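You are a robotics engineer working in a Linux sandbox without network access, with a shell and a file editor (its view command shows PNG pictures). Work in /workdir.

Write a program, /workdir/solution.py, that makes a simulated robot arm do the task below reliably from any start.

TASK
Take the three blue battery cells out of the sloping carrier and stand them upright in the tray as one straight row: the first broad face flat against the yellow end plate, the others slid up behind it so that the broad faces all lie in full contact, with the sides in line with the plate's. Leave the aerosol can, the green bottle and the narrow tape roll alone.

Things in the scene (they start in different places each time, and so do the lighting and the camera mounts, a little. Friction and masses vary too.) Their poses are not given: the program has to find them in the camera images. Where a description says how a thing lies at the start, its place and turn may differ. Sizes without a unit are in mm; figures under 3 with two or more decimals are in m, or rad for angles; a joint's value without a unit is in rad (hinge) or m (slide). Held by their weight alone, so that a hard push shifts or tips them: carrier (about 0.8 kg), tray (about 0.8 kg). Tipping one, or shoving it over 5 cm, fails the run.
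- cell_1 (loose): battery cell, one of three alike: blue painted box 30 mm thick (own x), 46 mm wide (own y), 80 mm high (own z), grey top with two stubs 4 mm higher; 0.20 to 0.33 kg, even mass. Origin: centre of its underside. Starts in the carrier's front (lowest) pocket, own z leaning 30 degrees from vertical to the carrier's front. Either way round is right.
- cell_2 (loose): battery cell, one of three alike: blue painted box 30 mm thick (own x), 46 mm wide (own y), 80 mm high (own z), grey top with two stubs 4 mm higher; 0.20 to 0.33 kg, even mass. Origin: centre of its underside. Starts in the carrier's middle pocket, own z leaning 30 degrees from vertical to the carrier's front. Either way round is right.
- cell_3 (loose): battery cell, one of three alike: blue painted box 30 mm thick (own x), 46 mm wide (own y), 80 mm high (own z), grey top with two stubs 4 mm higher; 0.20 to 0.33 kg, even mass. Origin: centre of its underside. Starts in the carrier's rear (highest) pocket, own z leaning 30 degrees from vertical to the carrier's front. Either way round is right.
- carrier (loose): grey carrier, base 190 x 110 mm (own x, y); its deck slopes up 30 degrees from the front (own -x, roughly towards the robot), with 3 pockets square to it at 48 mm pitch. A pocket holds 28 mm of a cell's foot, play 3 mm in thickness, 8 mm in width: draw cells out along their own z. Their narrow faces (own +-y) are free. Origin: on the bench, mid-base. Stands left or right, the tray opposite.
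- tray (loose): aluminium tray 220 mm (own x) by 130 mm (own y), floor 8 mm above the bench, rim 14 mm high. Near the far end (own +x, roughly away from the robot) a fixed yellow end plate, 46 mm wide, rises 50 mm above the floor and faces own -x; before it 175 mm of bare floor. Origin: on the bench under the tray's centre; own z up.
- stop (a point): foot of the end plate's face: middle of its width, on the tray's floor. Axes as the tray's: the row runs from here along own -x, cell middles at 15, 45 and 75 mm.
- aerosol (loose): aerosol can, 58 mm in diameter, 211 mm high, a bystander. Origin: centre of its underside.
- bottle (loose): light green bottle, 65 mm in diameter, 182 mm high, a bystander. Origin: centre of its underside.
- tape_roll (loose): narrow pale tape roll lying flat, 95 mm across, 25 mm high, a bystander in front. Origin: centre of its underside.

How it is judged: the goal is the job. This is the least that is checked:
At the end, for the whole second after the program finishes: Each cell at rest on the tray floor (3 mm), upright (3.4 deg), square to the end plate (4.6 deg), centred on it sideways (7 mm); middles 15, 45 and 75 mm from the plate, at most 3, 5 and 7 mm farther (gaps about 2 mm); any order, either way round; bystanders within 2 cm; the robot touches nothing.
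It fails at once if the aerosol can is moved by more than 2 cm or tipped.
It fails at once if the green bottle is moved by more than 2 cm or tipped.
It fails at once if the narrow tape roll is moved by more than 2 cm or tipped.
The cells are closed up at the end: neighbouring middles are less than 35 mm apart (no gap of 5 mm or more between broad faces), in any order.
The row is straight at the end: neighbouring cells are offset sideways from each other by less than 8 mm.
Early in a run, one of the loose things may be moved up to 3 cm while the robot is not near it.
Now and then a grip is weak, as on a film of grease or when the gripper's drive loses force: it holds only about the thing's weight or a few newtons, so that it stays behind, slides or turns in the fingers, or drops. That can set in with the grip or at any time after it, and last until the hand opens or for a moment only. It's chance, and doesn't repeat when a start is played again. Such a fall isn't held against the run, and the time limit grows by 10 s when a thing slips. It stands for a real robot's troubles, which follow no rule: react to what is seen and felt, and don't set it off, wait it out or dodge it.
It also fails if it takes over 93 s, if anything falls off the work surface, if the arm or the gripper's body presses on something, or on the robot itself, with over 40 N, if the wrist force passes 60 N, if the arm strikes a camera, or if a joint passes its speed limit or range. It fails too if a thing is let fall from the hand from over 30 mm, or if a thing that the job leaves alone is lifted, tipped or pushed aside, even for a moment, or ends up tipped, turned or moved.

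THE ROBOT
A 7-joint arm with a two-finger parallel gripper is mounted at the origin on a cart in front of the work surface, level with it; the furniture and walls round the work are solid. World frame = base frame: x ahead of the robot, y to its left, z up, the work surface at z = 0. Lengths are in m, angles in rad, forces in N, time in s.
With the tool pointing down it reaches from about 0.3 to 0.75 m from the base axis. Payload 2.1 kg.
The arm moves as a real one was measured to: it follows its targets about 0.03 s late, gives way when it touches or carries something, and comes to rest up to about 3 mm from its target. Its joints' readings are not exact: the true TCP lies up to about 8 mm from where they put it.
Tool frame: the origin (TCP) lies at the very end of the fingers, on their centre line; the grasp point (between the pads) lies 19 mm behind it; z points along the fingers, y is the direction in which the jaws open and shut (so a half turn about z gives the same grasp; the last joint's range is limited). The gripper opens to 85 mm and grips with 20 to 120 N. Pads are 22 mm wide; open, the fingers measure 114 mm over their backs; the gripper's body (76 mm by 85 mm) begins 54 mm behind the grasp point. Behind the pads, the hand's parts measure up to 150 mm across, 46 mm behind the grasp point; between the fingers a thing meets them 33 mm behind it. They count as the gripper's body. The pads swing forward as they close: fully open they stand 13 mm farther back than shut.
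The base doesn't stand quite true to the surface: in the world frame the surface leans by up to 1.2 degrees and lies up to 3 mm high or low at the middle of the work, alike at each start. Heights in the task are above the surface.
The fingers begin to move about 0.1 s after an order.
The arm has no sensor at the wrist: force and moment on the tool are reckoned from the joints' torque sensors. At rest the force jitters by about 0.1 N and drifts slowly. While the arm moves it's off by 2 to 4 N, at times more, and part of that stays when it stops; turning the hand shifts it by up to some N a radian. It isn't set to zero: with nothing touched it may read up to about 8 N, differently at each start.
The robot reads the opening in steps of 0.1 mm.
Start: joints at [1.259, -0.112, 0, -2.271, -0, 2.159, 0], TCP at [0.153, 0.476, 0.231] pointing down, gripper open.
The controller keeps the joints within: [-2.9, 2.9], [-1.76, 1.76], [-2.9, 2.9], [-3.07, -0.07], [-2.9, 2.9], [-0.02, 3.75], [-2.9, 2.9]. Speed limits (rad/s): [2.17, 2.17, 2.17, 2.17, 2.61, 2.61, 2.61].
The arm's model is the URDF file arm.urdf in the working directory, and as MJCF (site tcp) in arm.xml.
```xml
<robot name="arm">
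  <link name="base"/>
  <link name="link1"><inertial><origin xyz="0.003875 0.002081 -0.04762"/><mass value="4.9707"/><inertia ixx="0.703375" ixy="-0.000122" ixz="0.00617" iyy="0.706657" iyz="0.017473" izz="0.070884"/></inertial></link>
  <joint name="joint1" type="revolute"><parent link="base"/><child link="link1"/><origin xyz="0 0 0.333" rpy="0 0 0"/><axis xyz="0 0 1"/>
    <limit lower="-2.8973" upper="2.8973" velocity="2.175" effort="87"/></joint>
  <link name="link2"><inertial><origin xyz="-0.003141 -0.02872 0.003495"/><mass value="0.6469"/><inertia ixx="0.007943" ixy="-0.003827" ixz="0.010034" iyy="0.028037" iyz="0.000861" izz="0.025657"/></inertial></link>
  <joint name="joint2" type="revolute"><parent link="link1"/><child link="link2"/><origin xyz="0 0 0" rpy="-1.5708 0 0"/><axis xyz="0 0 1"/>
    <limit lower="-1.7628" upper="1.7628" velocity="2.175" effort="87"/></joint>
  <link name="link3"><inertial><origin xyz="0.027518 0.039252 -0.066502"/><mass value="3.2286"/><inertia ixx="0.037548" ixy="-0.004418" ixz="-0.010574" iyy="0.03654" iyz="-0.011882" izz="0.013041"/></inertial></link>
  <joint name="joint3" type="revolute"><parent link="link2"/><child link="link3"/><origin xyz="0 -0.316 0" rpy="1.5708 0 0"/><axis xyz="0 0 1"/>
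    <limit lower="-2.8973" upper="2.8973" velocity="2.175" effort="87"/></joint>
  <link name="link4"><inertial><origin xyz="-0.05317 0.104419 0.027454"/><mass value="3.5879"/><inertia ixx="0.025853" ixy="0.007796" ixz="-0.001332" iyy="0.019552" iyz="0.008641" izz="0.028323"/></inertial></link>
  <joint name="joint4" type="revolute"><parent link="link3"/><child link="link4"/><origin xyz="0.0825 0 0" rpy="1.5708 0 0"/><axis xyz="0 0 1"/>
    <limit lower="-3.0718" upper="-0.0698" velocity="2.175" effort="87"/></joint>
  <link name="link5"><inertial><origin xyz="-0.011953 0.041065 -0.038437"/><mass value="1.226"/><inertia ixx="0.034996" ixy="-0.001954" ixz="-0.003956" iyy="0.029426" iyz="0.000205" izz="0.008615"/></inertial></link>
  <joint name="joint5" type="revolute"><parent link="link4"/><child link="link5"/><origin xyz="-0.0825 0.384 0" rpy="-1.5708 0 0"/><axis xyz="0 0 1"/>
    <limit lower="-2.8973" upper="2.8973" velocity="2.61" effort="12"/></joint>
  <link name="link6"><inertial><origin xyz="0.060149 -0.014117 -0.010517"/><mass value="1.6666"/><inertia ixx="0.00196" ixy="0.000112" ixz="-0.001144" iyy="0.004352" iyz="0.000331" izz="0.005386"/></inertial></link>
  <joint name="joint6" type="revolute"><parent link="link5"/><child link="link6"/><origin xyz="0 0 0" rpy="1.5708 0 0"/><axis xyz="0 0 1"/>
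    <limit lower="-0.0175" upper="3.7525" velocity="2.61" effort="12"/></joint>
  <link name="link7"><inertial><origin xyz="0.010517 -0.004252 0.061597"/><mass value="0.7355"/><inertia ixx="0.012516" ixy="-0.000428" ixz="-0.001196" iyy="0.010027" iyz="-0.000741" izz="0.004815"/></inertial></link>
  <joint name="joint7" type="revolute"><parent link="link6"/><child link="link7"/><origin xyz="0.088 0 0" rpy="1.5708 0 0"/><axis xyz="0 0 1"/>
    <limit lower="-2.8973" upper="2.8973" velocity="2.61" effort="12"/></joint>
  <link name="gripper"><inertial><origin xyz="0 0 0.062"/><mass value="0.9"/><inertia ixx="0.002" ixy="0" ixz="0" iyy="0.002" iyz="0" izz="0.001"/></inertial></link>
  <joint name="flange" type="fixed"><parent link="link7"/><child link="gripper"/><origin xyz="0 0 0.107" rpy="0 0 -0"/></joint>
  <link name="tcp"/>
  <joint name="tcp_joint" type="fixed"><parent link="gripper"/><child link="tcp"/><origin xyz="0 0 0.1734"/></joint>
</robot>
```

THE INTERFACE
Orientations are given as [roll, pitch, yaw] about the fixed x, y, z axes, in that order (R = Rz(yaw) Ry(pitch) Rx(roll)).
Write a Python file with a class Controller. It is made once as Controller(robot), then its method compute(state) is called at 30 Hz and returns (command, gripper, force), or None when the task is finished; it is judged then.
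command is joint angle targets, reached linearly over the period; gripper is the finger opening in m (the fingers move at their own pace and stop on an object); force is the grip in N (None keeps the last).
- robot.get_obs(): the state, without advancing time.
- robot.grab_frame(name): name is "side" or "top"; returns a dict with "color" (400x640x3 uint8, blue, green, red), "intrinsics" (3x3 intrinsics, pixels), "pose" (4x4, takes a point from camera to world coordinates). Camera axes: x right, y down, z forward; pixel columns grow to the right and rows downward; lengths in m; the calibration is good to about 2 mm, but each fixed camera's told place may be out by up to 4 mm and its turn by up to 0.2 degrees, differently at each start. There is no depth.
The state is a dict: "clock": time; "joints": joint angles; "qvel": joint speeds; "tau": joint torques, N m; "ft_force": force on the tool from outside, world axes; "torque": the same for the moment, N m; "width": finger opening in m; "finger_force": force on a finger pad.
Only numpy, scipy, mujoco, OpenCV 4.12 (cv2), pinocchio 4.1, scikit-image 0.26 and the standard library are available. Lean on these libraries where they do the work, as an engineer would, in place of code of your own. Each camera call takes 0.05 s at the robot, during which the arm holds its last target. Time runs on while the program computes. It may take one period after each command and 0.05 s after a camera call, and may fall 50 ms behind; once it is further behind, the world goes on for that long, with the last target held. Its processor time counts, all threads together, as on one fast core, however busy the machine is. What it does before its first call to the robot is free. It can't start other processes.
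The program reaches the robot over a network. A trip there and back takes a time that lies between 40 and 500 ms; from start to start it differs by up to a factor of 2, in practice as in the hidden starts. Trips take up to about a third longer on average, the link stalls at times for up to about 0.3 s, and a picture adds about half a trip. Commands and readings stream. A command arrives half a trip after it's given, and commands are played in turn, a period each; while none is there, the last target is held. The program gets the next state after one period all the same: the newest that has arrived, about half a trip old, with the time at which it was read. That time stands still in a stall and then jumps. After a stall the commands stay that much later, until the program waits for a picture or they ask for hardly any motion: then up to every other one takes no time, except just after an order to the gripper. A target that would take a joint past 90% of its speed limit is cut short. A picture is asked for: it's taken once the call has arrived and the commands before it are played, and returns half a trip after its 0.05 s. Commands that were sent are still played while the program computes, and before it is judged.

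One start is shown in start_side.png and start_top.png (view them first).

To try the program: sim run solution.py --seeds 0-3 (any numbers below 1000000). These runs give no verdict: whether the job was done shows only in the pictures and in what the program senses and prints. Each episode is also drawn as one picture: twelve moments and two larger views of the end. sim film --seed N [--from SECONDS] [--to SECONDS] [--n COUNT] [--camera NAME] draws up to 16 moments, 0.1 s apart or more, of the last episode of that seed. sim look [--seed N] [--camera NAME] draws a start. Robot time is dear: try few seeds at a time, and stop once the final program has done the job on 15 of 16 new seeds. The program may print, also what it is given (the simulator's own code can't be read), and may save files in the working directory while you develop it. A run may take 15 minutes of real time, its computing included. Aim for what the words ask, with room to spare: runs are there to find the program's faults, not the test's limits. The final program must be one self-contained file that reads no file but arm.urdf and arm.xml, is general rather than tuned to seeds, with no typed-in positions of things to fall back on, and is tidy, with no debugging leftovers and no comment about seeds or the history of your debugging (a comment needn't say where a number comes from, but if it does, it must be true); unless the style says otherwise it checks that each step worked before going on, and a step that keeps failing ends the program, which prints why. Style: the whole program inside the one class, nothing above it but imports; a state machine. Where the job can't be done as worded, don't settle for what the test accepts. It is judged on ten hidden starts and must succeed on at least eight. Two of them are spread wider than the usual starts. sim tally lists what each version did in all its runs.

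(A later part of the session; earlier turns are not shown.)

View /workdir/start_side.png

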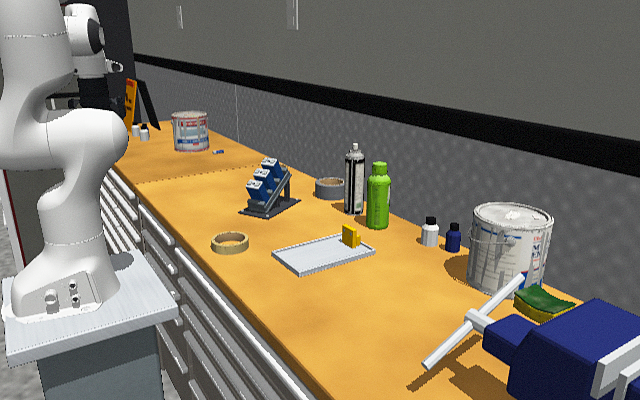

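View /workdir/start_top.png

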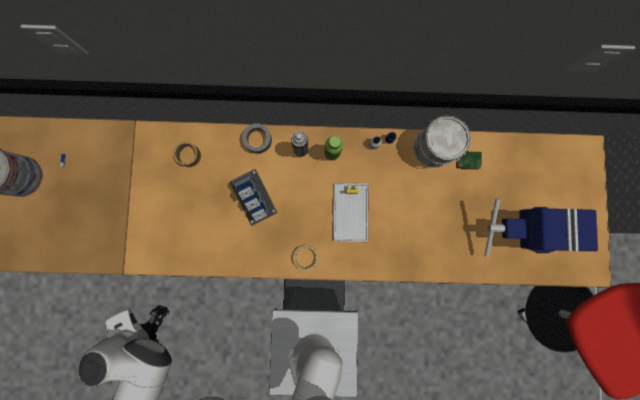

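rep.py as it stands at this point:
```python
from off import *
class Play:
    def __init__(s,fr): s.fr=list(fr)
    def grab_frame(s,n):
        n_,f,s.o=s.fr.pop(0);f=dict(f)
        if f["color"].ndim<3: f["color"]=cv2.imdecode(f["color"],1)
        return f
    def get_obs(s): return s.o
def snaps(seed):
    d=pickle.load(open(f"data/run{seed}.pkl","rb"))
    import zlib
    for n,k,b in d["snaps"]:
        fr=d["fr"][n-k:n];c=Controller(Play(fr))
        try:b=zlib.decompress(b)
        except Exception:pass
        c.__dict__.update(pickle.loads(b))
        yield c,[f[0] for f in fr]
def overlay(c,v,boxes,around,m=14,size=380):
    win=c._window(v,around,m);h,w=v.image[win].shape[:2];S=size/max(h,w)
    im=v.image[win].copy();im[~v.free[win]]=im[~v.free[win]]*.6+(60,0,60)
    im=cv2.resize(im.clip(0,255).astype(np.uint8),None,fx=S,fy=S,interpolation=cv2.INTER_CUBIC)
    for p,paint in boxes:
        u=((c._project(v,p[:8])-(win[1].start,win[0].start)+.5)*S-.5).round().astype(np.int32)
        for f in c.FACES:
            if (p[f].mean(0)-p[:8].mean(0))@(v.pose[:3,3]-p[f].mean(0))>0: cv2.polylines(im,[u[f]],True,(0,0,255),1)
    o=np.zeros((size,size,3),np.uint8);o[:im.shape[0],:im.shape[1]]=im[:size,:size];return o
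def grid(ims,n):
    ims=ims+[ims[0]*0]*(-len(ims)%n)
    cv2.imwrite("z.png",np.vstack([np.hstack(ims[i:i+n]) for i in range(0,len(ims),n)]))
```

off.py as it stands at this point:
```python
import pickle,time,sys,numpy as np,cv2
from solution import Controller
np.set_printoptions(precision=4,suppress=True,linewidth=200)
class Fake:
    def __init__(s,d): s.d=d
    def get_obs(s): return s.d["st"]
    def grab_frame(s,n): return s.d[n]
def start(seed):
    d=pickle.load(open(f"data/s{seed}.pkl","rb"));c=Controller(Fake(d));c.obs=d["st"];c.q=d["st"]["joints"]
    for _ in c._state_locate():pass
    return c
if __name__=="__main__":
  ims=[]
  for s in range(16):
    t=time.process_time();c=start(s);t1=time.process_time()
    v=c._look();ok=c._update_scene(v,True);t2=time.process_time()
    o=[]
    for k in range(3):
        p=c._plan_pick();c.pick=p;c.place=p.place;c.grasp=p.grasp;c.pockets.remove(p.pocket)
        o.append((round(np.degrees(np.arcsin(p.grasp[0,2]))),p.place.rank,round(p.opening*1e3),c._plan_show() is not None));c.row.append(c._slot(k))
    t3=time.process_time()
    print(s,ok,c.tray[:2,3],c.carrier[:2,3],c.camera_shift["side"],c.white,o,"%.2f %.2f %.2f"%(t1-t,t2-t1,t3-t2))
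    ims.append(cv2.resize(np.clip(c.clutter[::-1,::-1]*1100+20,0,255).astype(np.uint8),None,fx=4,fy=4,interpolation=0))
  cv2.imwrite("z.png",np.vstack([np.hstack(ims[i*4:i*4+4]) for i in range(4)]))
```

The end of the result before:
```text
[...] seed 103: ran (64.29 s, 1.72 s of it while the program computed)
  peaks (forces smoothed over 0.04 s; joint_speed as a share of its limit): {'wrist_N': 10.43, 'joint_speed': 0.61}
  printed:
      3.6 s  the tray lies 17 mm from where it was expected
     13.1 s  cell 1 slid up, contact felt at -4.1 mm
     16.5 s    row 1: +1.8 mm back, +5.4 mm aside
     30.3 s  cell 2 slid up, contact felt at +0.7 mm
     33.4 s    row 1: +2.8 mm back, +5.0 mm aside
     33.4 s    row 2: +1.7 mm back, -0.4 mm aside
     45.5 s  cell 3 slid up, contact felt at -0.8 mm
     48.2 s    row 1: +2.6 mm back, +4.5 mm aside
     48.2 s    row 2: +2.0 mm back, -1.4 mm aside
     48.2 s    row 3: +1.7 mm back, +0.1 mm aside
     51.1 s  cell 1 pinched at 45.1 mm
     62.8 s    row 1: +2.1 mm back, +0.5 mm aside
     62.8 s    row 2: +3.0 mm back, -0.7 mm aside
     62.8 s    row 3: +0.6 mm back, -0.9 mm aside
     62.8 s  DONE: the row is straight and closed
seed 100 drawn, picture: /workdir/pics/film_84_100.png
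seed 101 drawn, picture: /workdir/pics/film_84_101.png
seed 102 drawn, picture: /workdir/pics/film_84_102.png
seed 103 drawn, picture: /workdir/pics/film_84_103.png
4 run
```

```bash
cd /workdir; python - <<'E'
import pickle,numpy as np
L=pickle.load(open("data/run12.pkl","rb"))["log"]
print([(round(l["clock"],2),round(l["width"]*1e3,1),round(l["finger_force"])) for l in L if 4.9<l["clock"]<5.7 or 11.7<l["clock"]<12.3])
E
sim tally | tail -2
```

View /workdir/pics/film_84_103.png

View /workdir/pics/film_84_101.png

```text
[(4.92, 75.2, 0), (4.96, 70.7, 0), (4.99, 66.0, 0), (5.02, 62.4, 1), (5.06, 56.4, 3), (5.09, 51.4, 2), (5.12, 46.3, 16), (5.16, 45.3, 72), (5.19, 45.3, 72), (5.22, 45.3, 74), (5.26, 45.3, 73), (5.28, 45.3, 73), (5.33, 45.2, 71), (5.35, 45.2, 71), (5.39, 45.7, 30), (5.42, 45.9, 14), (5.46, 45.9, 12), (5.48, 45.9, 11), (5.53, 45.9, 11), (5.56, 45.9, 11), (5.59, 48.3, 0), (5.62, 52.9, 0), (5.66, 57.8, 0), (5.69, 62.7, 0), (11.72, 67.3, 0), (11.76, 61.3, 0), (11.79, 56.4, 1), (11.82, 51.4, 1), (11.85, 47.6, 2), (11.88, 45.3, 72), (11.93, 45.3, 73), (11.96, 45.3, 75), (11.99, 45.3, 73), (12.02, 45.3, 73), (12.06, 45.3, 73), (12.09, 45.3, 73), (12.12, 45.3, 73), (12.16, 45.3, 73), (12.18, 45.3, 73), (12.22, 45.3, 73), (12.25, 45.3, 73), (12.29, 45.3, 73)]
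version 7, drop2.py: 8 runs, on seeds 8-13; peak wrist force 12 N, highest fall 772 mm, largest shift of a thing to be left alone 15 mm
version 8, solution.py as it stands: 4 runs, on seeds 100-103; peak wrist force 11 N, highest fall 0 mm, largest shift of a thing to be left alone 19 mm
```

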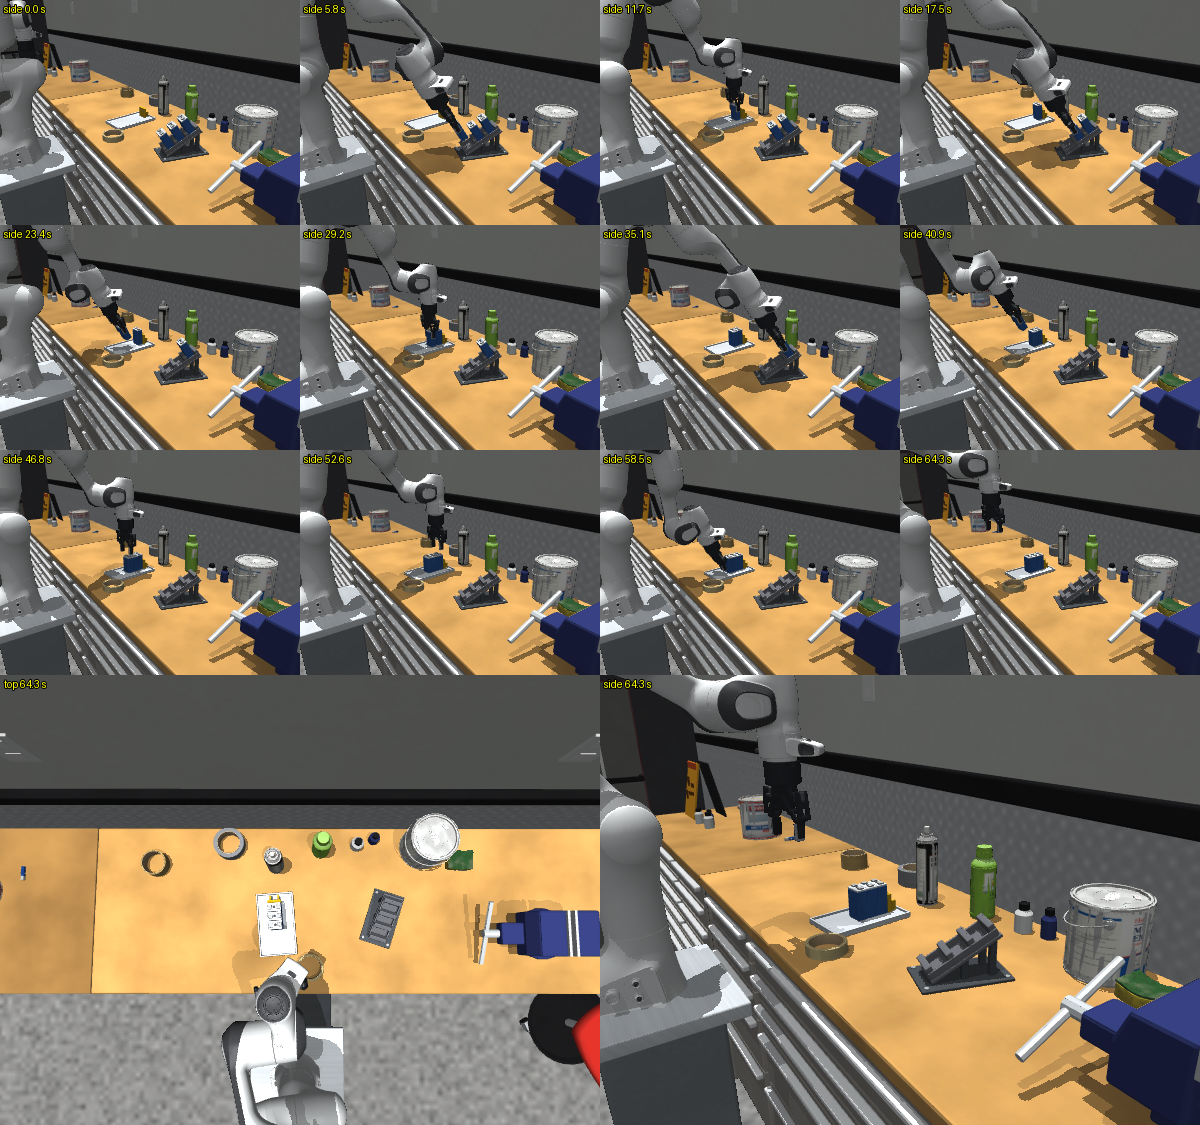

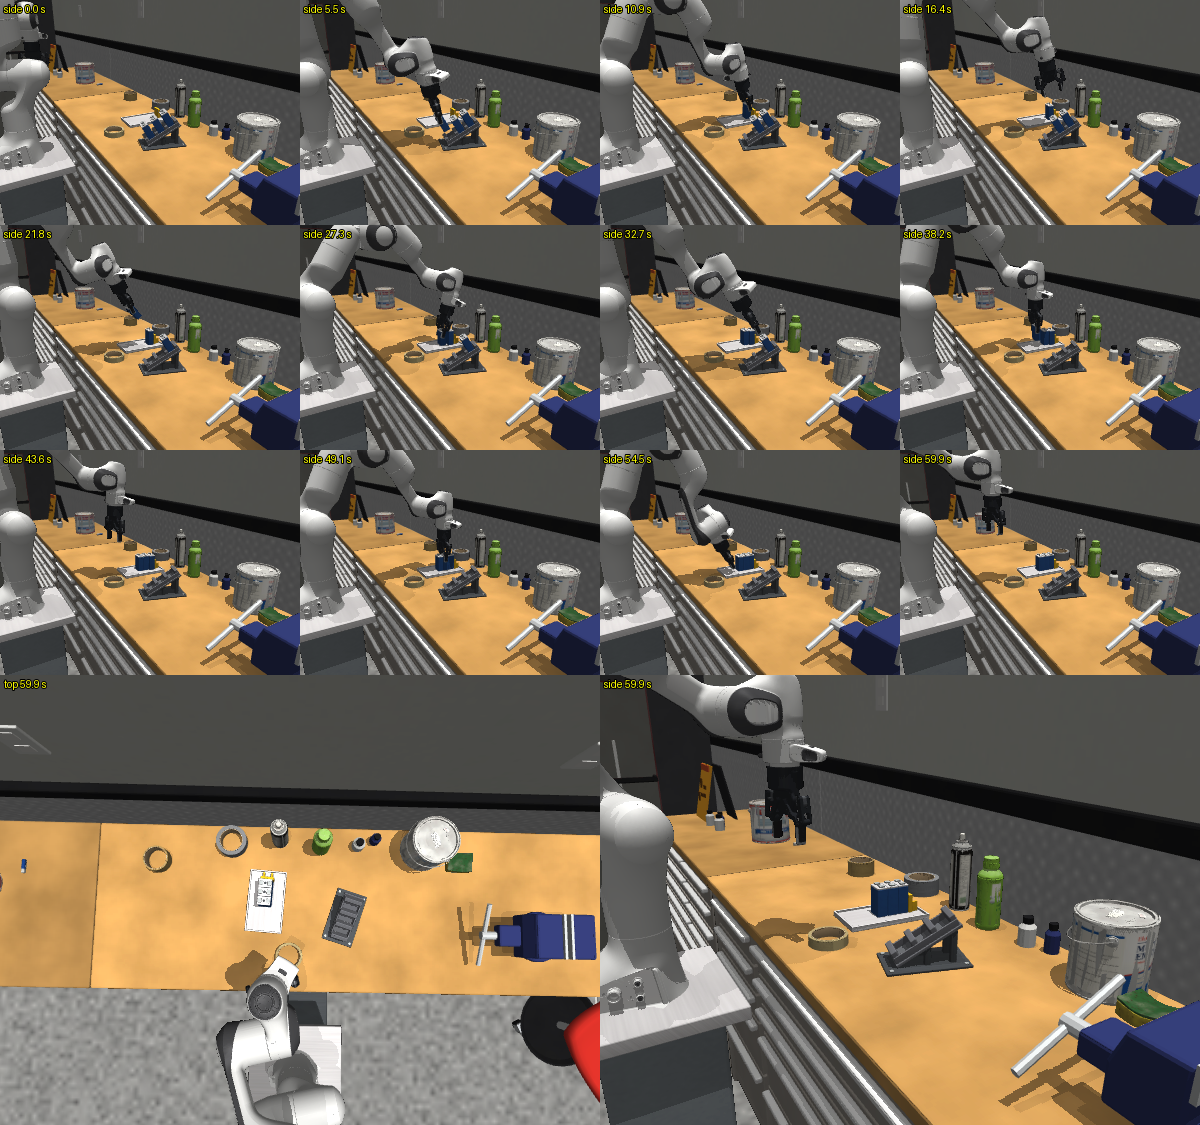

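```bash
cd /workdir; cat > mv.py <<'E'
from rep import *
for seed in map(int,sys.argv[1:]):
    print("seed",seed)
    for c,n in snaps(seed):
        if c.tray is None or len(n)<2:continue
        v=c._look(n);c._say=lambda t:0;c._track_fixtures(v)
        f=lambda T:"%6.1f %6.1f %5.1f"%(*(T[:2,3]*1e3),np.degrees(np.arctan2(T[1,0],T[0,0])))
        print("  %5.1f %-9s tray"%(c.obs["clock"],c.state),f(c.tray)," carrier",f(c.carrier))
E
OMP_NUM_THREADS=1 python mv.py 12 13 8 0 1; for s in 100 102; do echo; done; sim film --help | head -20
```

View /workdir/pics/film_84_102.png

View /workdir/pics/film_84_100.png

```text
seed 12
    3.9 approach  tray  437.0  334.4 -11.2  carrier  512.2 -287.2  -5.1
    8.6 survey    tray  437.0  334.4 -11.2  carrier  514.2 -283.7  -6.9
   10.6 approach  tray  437.0  334.4 -11.2  carrier  513.5 -283.7  -6.8
   16.6 show      tray  437.0  334.4 -11.2  carrier  515.9 -281.0  -8.1
   25.1 approach  tray  437.8  334.4 -11.3  carrier  514.8 -281.4  -7.7
   31.1 show      tray  437.8  334.4 -11.3  carrier  517.2 -278.8  -8.6
   40.3 approach  tray  437.8  334.4 -11.3  carrier  515.4 -279.2  -8.2
   46.0 show      tray  437.8  334.4 -11.3  carrier  517.1 -277.1  -7.9
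   53.2 survey    tray  438.8  334.1 -11.2  carrier  517.2 -277.1  -7.9
   61.4 survey    tray  440.8  333.9 -11.2  carrier  517.2 -277.2  -7.8
seed 13
    3.2 approach  tray  631.3  111.0 -14.3  carrier  574.2 -164.2   3.7
   10.5 survey    tray  631.4  112.3 -14.6  carrier  575.1 -163.1   3.3
   22.7 survey    tray  631.4  112.3 -14.6  carrier  575.1 -163.1   3.3
   27.6 show      tray  632.1  111.8 -14.4  carrier  575.1 -163.1   3.3
   35.8 approach  tray  631.2  112.4 -14.4  carrier  574.2 -163.2   3.1
   41.5 show      tray  631.8  112.1 -14.2  carrier  575.5 -162.8   3.1
   50.1 approach  tray  631.7  112.1 -14.2  carrier  574.9 -163.3   3.4
   55.1 show      tray  632.4  112.0 -14.2  carrier  575.9 -162.9   3.4
   63.1 survey    tray  631.8  112.1 -14.3  carrier  575.9 -162.9   3.3
   70.4 survey    tray  633.1  112.0 -14.4  carrier  575.9 -162.9   3.3
seed 8
    2.6 approach  tray  570.4 -209.8  -3.5  carrier  526.3  227.9  20.7
    7.5 show      tray  571.0 -208.7  -4.5  carrier  526.4  227.9  20.7
   16.9 approach  tray  572.3 -209.8  -4.1  carrier  526.3  227.9  20.7
   22.0 survey    tray  572.5 -209.8  -4.1  carrier  528.2  228.3  20.7
   28.9 show      tray  572.7 -208.3  -5.3  carrier  528.2  228.3  20.7
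   36.3 approach  tray  572.9 -209.8  -4.2  carrier  526.3  228.6  20.4
   41.0 show      tray  572.8 -209.4  -4.5  carrier  528.3  228.4  20.9
   49.2 survey    tray  572.8 -209.8  -4.2  carrier  528.3  228.4  20.5
   61.6 survey    tray  574.6 -210.2  -4.1  carrier  528.3  228.4  20.5
seed 0
    2.3 approach  tray  618.7 -194.7   6.3  carrier  547.5  190.6 -19.4
    8.9 show      tray  622.0 -211.7   6.5  carrier  548.2  190.3 -19.2
   18.0 approach  tray  621.7 -211.7   6.3  carrier  547.5  190.5 -19.3
   24.7 show      tray  621.7 -211.7   6.3  carrier  549.0  190.4 -19.7
   35.1 approach  tray  626.3 -211.2   6.1  carrier  547.7  190.2 -19.1
   40.4 show      tray  626.3 -211.2   6.1  carrier  549.0  190.8 -19.7
   48.9 survey    tray  628.4 -211.1   6.2  carrier  549.1  191.0 -19.6
   56.3 survey    tray  637.2 -210.6   6.1  carrier  549.1  191.0 -19.6
seed 1
    3.6 approach  tray  616.8  161.1  -2.7  carrier  449.8 -159.6  28.6
   11.2 show      tray  617.2  161.5  -2.9  carrier  449.8 -157.1  27.5
   18.9 approach  tray  619.1  161.0  -2.5  carrier  449.2 -157.7  27.7
   25.8 show      tray  619.1  161.0  -2.5  carrier  449.7 -155.3  27.5
   34.0 approach  tray  621.0  161.1  -2.8  carrier  448.5 -156.1  27.6
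   40.9 show      tray  620.9  161.2  -2.9  carrier  448.9 -154.2  27.5
   49.0 survey    tray  621.4  161.0  -2.8  carrier  448.6 -154.2  27.8
   60.8 survey    tray  623.9  161.0  -2.6  carrier  448.6 -154.2  27.8


usage: sim film [-h] [--seed SEED] [--from START] [--to STOP] [--n N]
                [--camera CAMERA]

options:
  -h, --help       show this help message and exit
  --seed SEED
  --from START
  --to STOP
  --n N
  --camera CAMERA
```

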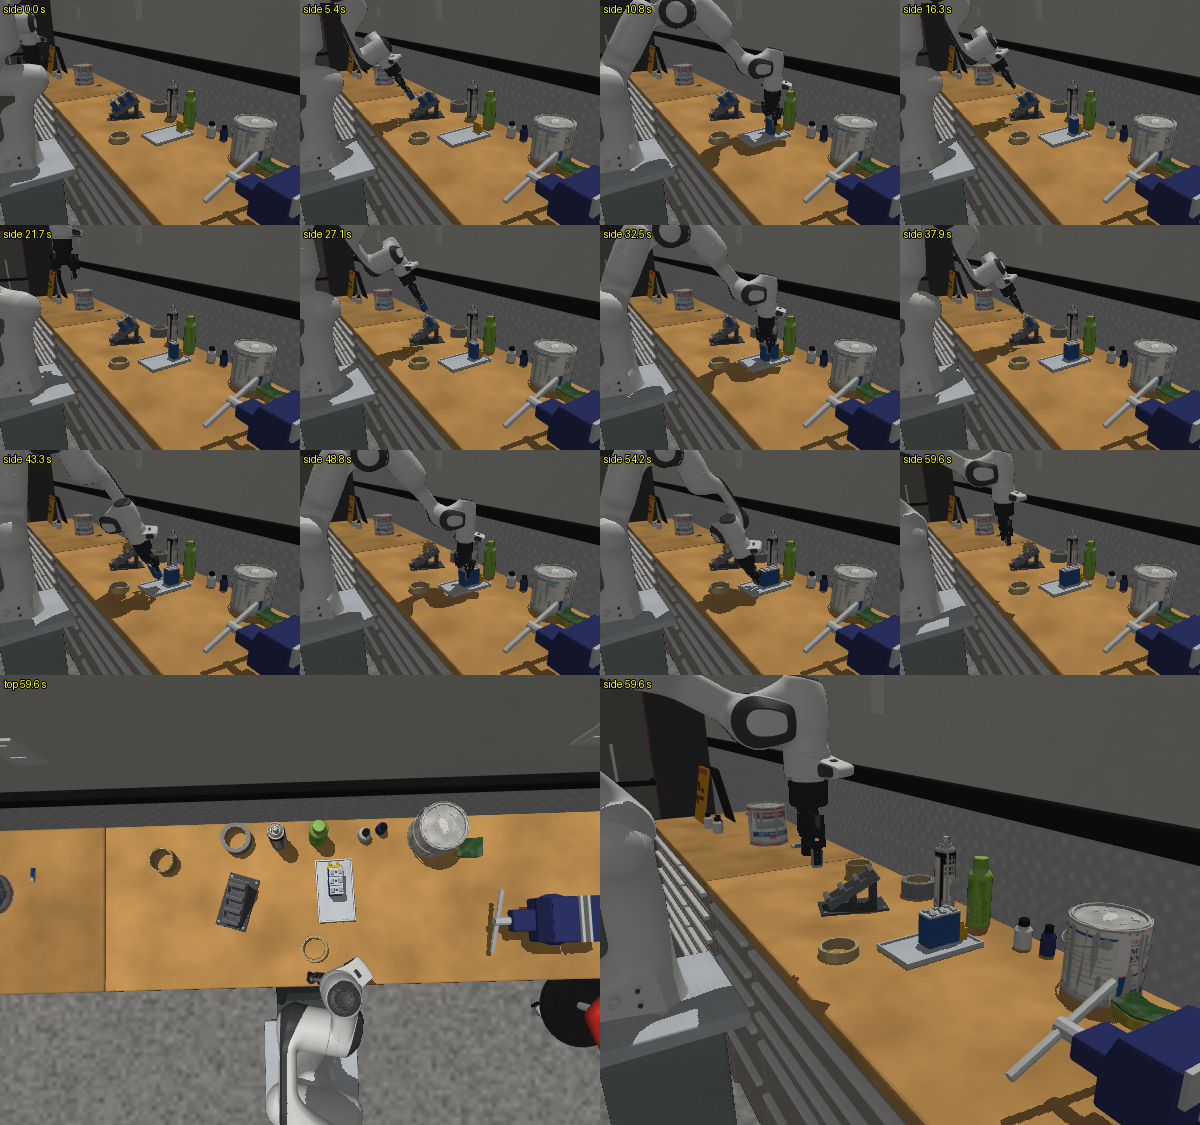

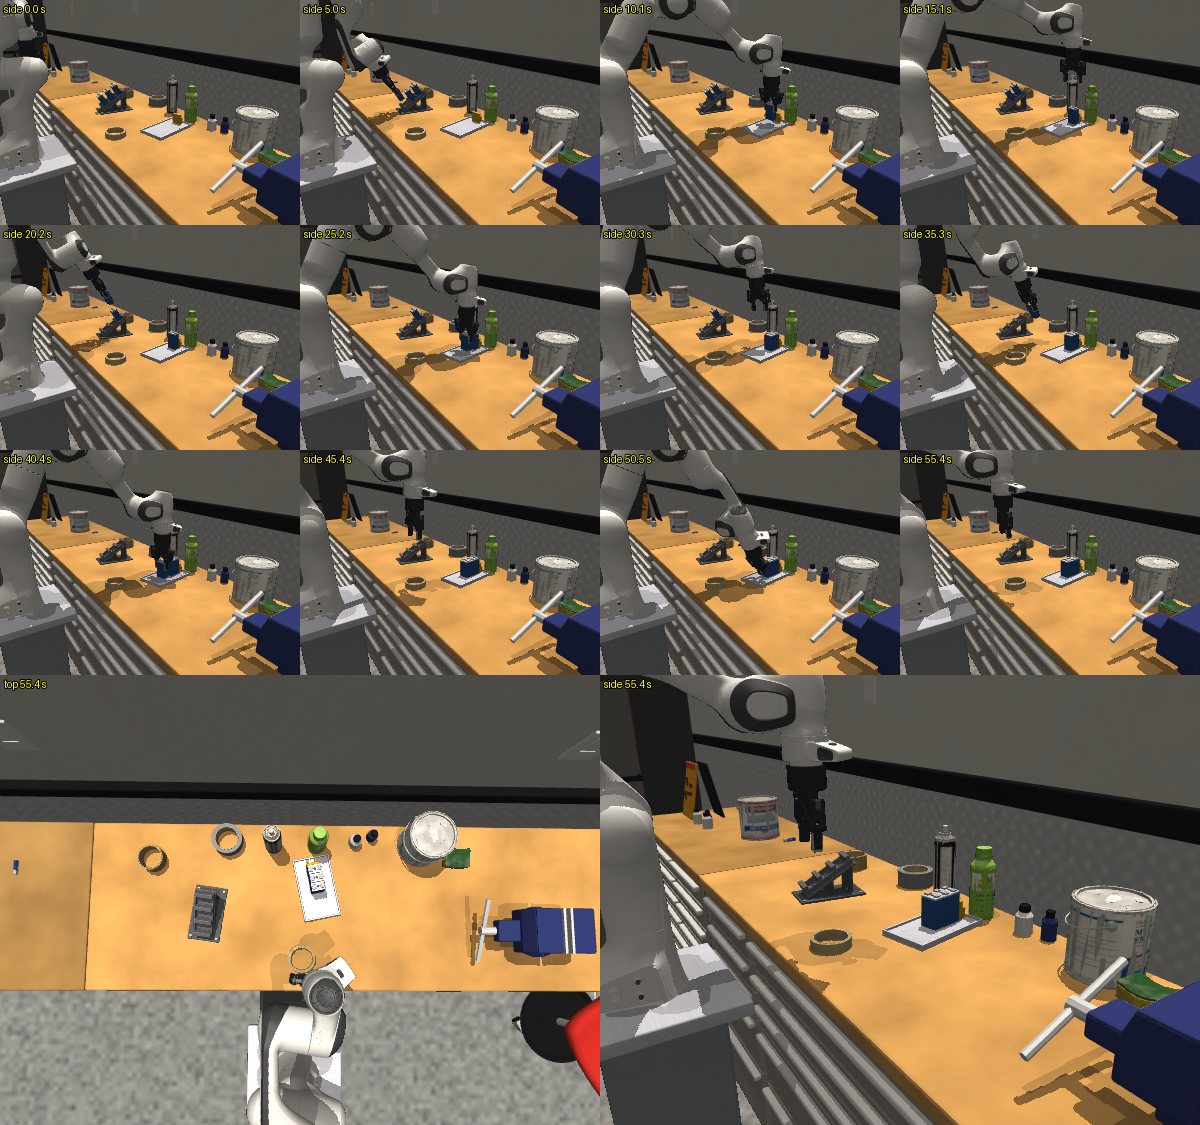

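```bash
cd /workdir; cat > gr.py <<'E'
from off import *
import itertools
c=Controller(None)
for seed in map(int,sys.argv[1:]):
    L=pickle.load(open(f"data/run{seed}.pkl","rb"))["log"]
    for i in range(1,len(L)):
        if L[i-1]["state"]=="grasp" and L[i]["state"]!="grasp":
            i0=max(j for j in range(i) if L[j]["width"]>.066 and L[j]["state"]=="grasp" and L[j+3]["width"]<L[j]["width"]-.0005)
            h=L[max(i0-10,0):i+8];y=c._tool(L[i0]["q"])[:3,1]
            print(seed,round(L[i]["clock"],1))
            print("  w"," ".join("%4.0f"%(l["width"]*1e3) for l in h[:44]))
            print("  p"," ".join("%4.1f"%min(l["finger_force"],99) for l in h[:44]))
            print("  f"," ".join("%4.1f"%((l["ft_force"]-h[8]["ft_force"])@y) for l in h[:44]))
            print("  y"," ".join("%4.1f"%((l["pm"]-l["pc"])@y*1e3) for l in h[:44]))
E
OMP_NUM_THREADS=1 python gr.py 12 13 8; for s in 100 101 102 103; do sim film --seed $s --n 2 --camera top --from 0 --to 55; done
```

```text
12 6.6
  w   82   82   82   82   82   82   82   80   75   71   66   62   56   51   46   45   45   45   45   45   45   45   46   46   46   46   46   46   48   53   58   63   66   72   75   81   82   82   82   82   82   82   82   82
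  p  0.0  0.0  0.0  0.0  0.0  0.0  0.0  0.0  0.0  0.2  0.4  0.5  3.0  2.1 15.9 71.8 72.3 73.9 72.7 72.9 70.5 70.7 30.1 14.1 11.7 11.0 10.8 10.7  0.0  0.0  0.0  0.0  0.0  0.0  0.0  0.0  0.0  0.0  0.0  0.0  0.0  0.0  0.0  0.0
  f -0.3 -0.7 -0.4 -0.9 -1.0 -0.3 -0.3 -0.1  0.0 -0.1  2.0  1.4  4.4  3.4 -1.7  1.6  2.3  0.1  1.8  1.8 -0.7  1.4  2.7  2.3  2.3  2.3  2.4  2.5  0.9  0.2 -0.3  0.0 -0.2  0.4  0.1  0.3  0.1  0.6  0.4  0.3  0.0 -0.4 -0.3  0.4
  y -1.1 -1.0 -0.9 -0.7 -0.5 -0.2  0.0  0.2  0.4  0.5  0.8  0.9  0.9  1.8  2.5  2.8  2.5  2.3  2.2  2.2  2.9  2.7  2.7  2.7  2.7  2.6  2.6  2.6  2.4  1.4  0.5 -0.0 -0.2 -0.2 -0.2 -0.2 -0.2 -0.2 -0.3 -0.3 -0.2 -0.1  0.3  0.7
12 12.2
  w   82   82   82   82   82   82   82   81   76   72   67   61   56   51   48   45   45   45   45   45   45   45   45   45   45   45   45   45   45   45   45
  p  0.0  0.0  0.0  0.0  0.0  0.0  0.0  0.0  0.0  0.0  0.0  0.0  0.7  1.5  1.8 72.3 72.5 74.6 73.0 73.2 73.2 73.2 73.2 73.2 73.2 73.2 73.2 73.1 73.0 72.8 72.7
  f  1.6  1.6  1.4  1.9  1.1  1.2  0.6  0.7  0.0 -0.1 -0.0  0.2  3.1  3.5  3.8  1.1  1.8 -0.2  1.6  1.5  1.5  1.7  1.7  1.7  1.7  1.8  1.8  1.7  1.0  0.4 -0.0
  y -1.0 -1.0 -0.8 -0.5 -0.3 -0.1  0.1  0.3  0.4  0.5  0.5  0.4  0.9  2.0  2.6  3.1  2.6  2.4  2.4  2.4  2.4  2.4  2.4  2.2  1.8  1.2  0.5  0.1  0.1  0.3  0.4
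12 26.7
  w   82   82   82   82   82   82   82   81   75   71   67   62   56   51   46   45   45   45   45   45   45   45   45   45   45   45   45   45   45   45   45
  p  0.0  0.0  0.0  0.0  0.0  0.0  0.0  0.0  0.0  0.0  0.0  1.3  0.4  2.1  6.3 72.9 73.2 74.4 73.8 73.9 73.9 73.9 73.9 73.9 73.9 73.9 73.9 73.8 73.3 73.3 73.3
  f -1.4 -1.6 -1.4 -1.4 -1.1 -0.8 -0.9 -0.6  0.0  0.7  0.5  0.5  1.8  6.9  3.2  2.6  2.9 -0.2  2.1  2.1  2.0  1.9  2.1  2.1  2.2  2.0  2.1  2.2  1.5  1.5  0.3
  y -1.1 -1.1 -0.9 -0.7 -0.3 -0.2  0.0  0.1  0.3  0.3  0.3  0.2  0.5  0.7  1.9  2.2  2.0  1.9  1.8  1.8  1.8  1.8  1.8  1.7  1.4  0.9  0.4  0.1  0.1  0.2  0.3
12 42.0
  w   82   82   82   82   82   82   82   81   76   71   66   61   58   53   46   45   45   45   45   45   45   45   45   45   45   45   45   45   45   45   45
  p  0.0  0.0  0.0  0.0  0.0  0.0  0.0  0.0  0.0  0.0  0.0  0.0  3.5  1.5  0.9 73.5 73.6 74.3 74.4 74.4 74.4 74.4 74.4 74.4 74.4 74.4 74.4 74.3 73.7 73.7 73.7
  f  0.2 -0.1 -0.4  0.0  0.2 -0.3 -0.4  0.4  0.0  0.3 -0.0  0.0  0.2  1.4  1.6  1.0  0.8  1.3  1.2  1.1  1.1  0.9  1.1  1.1  1.0  1.0  1.0  1.4  0.8  0.6  0.0
  y -0.8 -0.8 -0.6 -0.4 -0.1 -0.0  0.1  0.2  0.3  0.4  0.3  0.3  0.2  0.5  1.4  1.6  1.4  1.2  1.2  1.2  1.2  1.2  1.2  1.2  1.0  0.6  0.3  0.1  0.1  0.1  0.1
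13 4.8
  w   82   82   82   82   82   82   82   80   76   71   66   61   56   51   46   45   45   45   45   45   45   45   45   45   45   45   45   45   45   45   45
  p  0.0  0.0  0.0  0.0  0.0  0.0  0.0  0.0  0.0  0.0  0.0  0.8  1.0  3.2  4.5 72.9 73.0 73.4 73.5 73.6 73.6 73.5 73.6 73.6 73.6 73.6 73.6 73.6 73.3 73.2 73.2
  f -0.4 -0.1  0.0 -0.7 -0.6 -0.5 -0.4 -0.1  0.0  0.1 -0.0  0.5  0.8  1.2  2.2  1.8  1.9  2.7  1.0  1.6  1.3  1.2  1.4  1.2  1.3  1.3  1.4  1.2  0.3 -0.1 -0.5
  y -0.9 -0.8 -0.7 -0.4 -0.2  0.0  0.1  0.3  0.4  0.5  0.5  0.7  1.1  1.4  2.6  2.9  2.7  2.7  2.6  2.6  2.6  2.6  2.6  2.5  2.0  1.3  0.6  0.1  0.2  0.3  0.4
13 14.6
  w   66   66   66   66   66   66   66   66   66   66   66   64   59   54   49   44   40   34   30   30   30   30   30   30   30   30   30   30   30   30   30   30   30   30
  p  0.0  0.0  0.0  0.0  0.0  0.0  0.0  0.0  0.0  0.0  0.0  0.0  0.0  0.0  0.0  0.0  0.0  0.1 68.6 66.6 66.7 67.5 67.3 67.3 67.3 67.3 67.3 67.3 67.3 67.3 66.9 66.6 66.6 66.6
  f  0.8  1.4  0.9  1.1  0.4  0.1 -0.4  0.1  0.0  0.1 -0.1  0.3  0.5  0.7  0.5  0.6  0.7 -0.1  0.4  0.7  1.2  1.1  1.0  1.1  1.1  1.1  1.2  1.2  1.2  1.1  0.9  1.0  0.3  0.4
  y -0.4 -0.6 -0.8 -1.0 -1.2 -1.2 -1.1 -0.9 -0.6 -0.4 -0.2  0.0  0.2  0.2  0.2  0.1  0.1  0.1  0.2  0.2  0.1  0.0  0.0  0.0  0.0  0.0  0.0 -0.0 -0.2 -0.4 -0.6 -0.7 -0.6 -0.3
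13 25.7
  w   82   82   82   82   82   82   82   81   76   72   67   62   58   53   48   45   45   45   45   45   45   45   45   45   45   45   45   45   45   45   45
  p  0.0  0.0  0.0  0.0  0.0  0.0  0.0  0.0  0.0  0.0  0.0  0.0  0.0  2.4  0.5 73.9 73.9 73.9 77.9 74.3 74.5 74.5 74.5 74.5 74.5 74.5 74.5 74.5 74.5 74.3 74.3
  f -0.8 -0.7 -0.7 -0.8 -0.5 -0.4 -0.2 -0.2  0.0 -0.3 -0.1 -0.4 -0.3  2.5  1.2 -1.7 -0.1 -0.2  2.5 -0.7 -0.4 -0.1 -0.1 -0.2 -0.1  0.1 -0.2 -0.1 -0.6 -0.6 -0.5
  y -0.1 -0.1 -0.1 -0.1 -0.1 -0.2 -0.3 -0.5 -0.7 -0.8 -0.7 -0.6 -0.5 -0.5 -0.2 -0.4 -0.5 -0.4 -0.1 -0.2 -0.2 -0.2 -0.2 -0.2 -0.2 -0.2 -0.2 -0.2 -0.2 -0.3 -0.3
13 37.4
  w   82   82   82   82   82   82   82   80   75   71   66   61   56   51   46   45   45   45   45   45   45   45   45   45   45   45   45   45   45   45   45
  p  0.0  0.0  0.0  0.0  0.0  0.0  0.0  0.0  0.0  0.0  0.0  0.0  1.5  1.3  4.9 72.7 73.0 73.3 73.2 73.2 73.2 73.2 73.2 73.2 73.2 73.2 73.2 73.2 73.1 72.9 72.9
  f  0.5  1.0  0.9  0.6 -0.1 -0.1 -0.3 -0.2  0.0 -0.0  0.2  0.2  0.8  1.3  3.5  2.2  2.5  1.6  1.9  2.0  1.9  1.9  1.7  1.8  1.8  2.0  1.9  2.3  1.6  0.5  0.5
  y -0.8 -0.7 -0.6 -0.4 -0.1  0.0  0.1  0.3  0.4  0.4  0.4  0.4  0.6  1.2  1.5  2.0  1.8  1.8  1.8  1.8  1.8  1.8  1.8  1.7  1.4  0.9  0.4  0.1  0.1  0.2  0.3
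13 51.7
  w   82   82   82   82   82   82   82   80   75   71   66   61   56   53   46   45   45   45   45   45   45   45   45   45   45   45   45   45   45   45   45
  p  0.0  0.0  0.0  0.0  0.0  0.0  0.0  0.0  0.0  0.0  0.0  0.0  0.0  1.3  3.8 74.3 74.3 74.5 74.8 74.9 74.9 74.9 74.9 74.9 74.9 74.9 75.0 74.8 74.7 74.5 74.5
  f  0.6  0.1  0.1 -0.6 -0.2 -0.5  0.4 -0.5  0.0 -0.1  0.0 -0.0 -0.3 -0.7 -0.2  0.5 -0.2 -0.1 -0.3 -0.2 -0.2 -0.2 -0.3 -0.3 -0.2 -0.3  0.0  0.6  0.3 -0.1  0.0
  y -0.6 -0.5 -0.3 -0.2 -0.0  0.1  0.2  0.4  0.5  0.6  0.6  0.5  0.4  0.6  1.0  1.1  0.8  0.3  0.2  0.2  0.2  0.2  0.2  0.2  0.2  0.1  0.0  0.0  0.1  0.2  0.3
8 4.2
  w   82   82   82   82   82   82   82   80   75   71   66   62   56   51   48   45   45   45   45   45   45   45   45   45   45   45   45   45   45   45   45
  p  0.0  0.0  0.0  0.0  0.0  0.0  0.0  0.0  0.0  0.0  0.0  0.0  0.0  3.0  2.4 73.0 73.0 73.2 73.2 73.2 73.2 73.2 73.2 73.2 73.2 73.2 73.2 73.2 73.2 73.2 73.2
  f -0.0 -0.7  0.2  0.1  0.5  0.7 -0.1  0.2  0.0  0.2  0.0  0.0  0.0  5.4  3.3 -0.7 -0.3  0.0  0.1  0.0  0.1  0.2  0.2  0.1  0.1  0.2  0.0 -0.0 -0.2 -0.2 -0.2
  y -0.7 -0.7 -0.6 -0.5 -0.5 -0.4 -0.4 -0.5 -0.5 -0.4 -0.4 -0.4 -0.4 -0.3 -0.2 -0.1 -0.1 -0.1 -0.1 -0.1 -0.1 -0.1 -0.1 -0.1 -0.1 -0.0 -0.0 -0.0  0.0  0.1  0.1
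8 18.6
  w   82   82   82   82   82   82   82   82   80   75   70   65   60   55   51   45   45   45   45   45   45   45   45   45   45   45   45   45   45   45   45
  p  0.0  0.0  0.0  0.0  0.0  0.0  0.0  0.0  0.0  0.0  0.0  0.0  0.0  0.0  1.6 64.5 72.6 72.8 72.9 72.9 72.9 72.9 72.9 72.9 72.9 72.9 72.9 72.9 72.9 73.0 73.0
  f  0.1  0.1  0.4  0.4  0.2 -0.5 -0.4 -0.1  0.0 -0.2 -0.6 -0.1 -0.1 -0.2  1.0 -0.6 -0.2  0.3  0.0  0.0  0.1  0.1  0.2  0.2  0.0  0.2  0.2  0.1 -0.1 -0.3 -0.6
  y -0.6 -0.7 -0.8 -0.8 -0.7 -0.7 -0.6 -0.5 -0.5 -0.5 -0.5 -0.5 -0.5 -0.4 -0.4 -0.1 -0.1 -0.1 -0.1 -0.1 -0.1 -0.1 -0.1 -0.1 -0.1 -0.0 -0.0 -0.0 -0.0  0.0  0.1
8 26.0
  w   82   82   82   82   82   82   82   80   75   71   66   61   56   51   46   45   45   45   45   45   45   45   45   45   45   45   45   45   45   45   45
  p  0.0  0.0  0.0  0.0  0.0  0.0  0.0  0.0  0.0  0.0  0.0  0.0  0.0  0.0  1.2 75.6 75.8 75.8 75.8 75.8 75.8 75.8 75.8 75.8 75.8 75.8 75.8 75.8 75.8 75.8 75.8
  f  0.3 -0.4 -0.3 -0.2  0.1  0.3  0.6 -0.1  0.0 -0.3  0.1  0.1 -0.0  0.4 -1.9  0.8 -0.1  0.1 -0.2 -0.0 -0.3 -0.3 -0.3 -0.2 -0.2 -0.2 -0.1 -0.1 -0.1 -0.1 -0.1
  y  0.9  1.1  1.1  1.0  0.8  0.6  0.4  0.3  0.2  0.2  0.2  0.2  0.3  0.3 -0.0 -0.0  0.0  0.0  0.0  0.0  0.0  0.0  0.0  0.0  0.0  0.0 -0.0 -0.1 -0.1 -0.2 -0.2
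8 38.0
  w   82   82   82   82   82   82   82   80   75   71   66   61   56   53   46   45   45   45   45   45   45   45   45   45   45   45   45   45   45   45   45
  p  0.0  0.0  0.0  0.0  0.0  0.0  0.0  0.0  0.0  0.0  0.0  0.0  0.0  0.0  0.2 72.5 72.6 72.6 72.6 72.6 72.6 72.6 72.6 72.6 72.6 72.6 72.6 72.6 72.6 72.6 72.6
  f -0.5 -0.2 -0.6  0.0 -0.0 -0.4 -0.6 -0.4  0.0  0.3  0.4  0.4  0.7  0.5  1.2  0.3 -0.0 -0.0 -0.1 -0.2  0.1 -0.2 -0.1 -0.2 -0.1  0.0 -0.2 -0.5  0.0 -0.1  0.3
  y  0.7  0.5  0.2 -0.0 -0.2 -0.3 -0.3 -0.3 -0.2 -0.1 -0.1 -0.0 -0.0 -0.0  0.0 -0.0  0.0  0.0  0.0  0.0  0.0  0.0  0.0  0.0  0.0  0.0  0.0  0.0 -0.0 -0.2 -0.5
picture: /workdir/pics/part_0_100.png
picture: /workdir/pics/part_1_101.png
picture: /workdir/pics/part_2_102.png
picture: /workdir/pics/part_3_103.png
```

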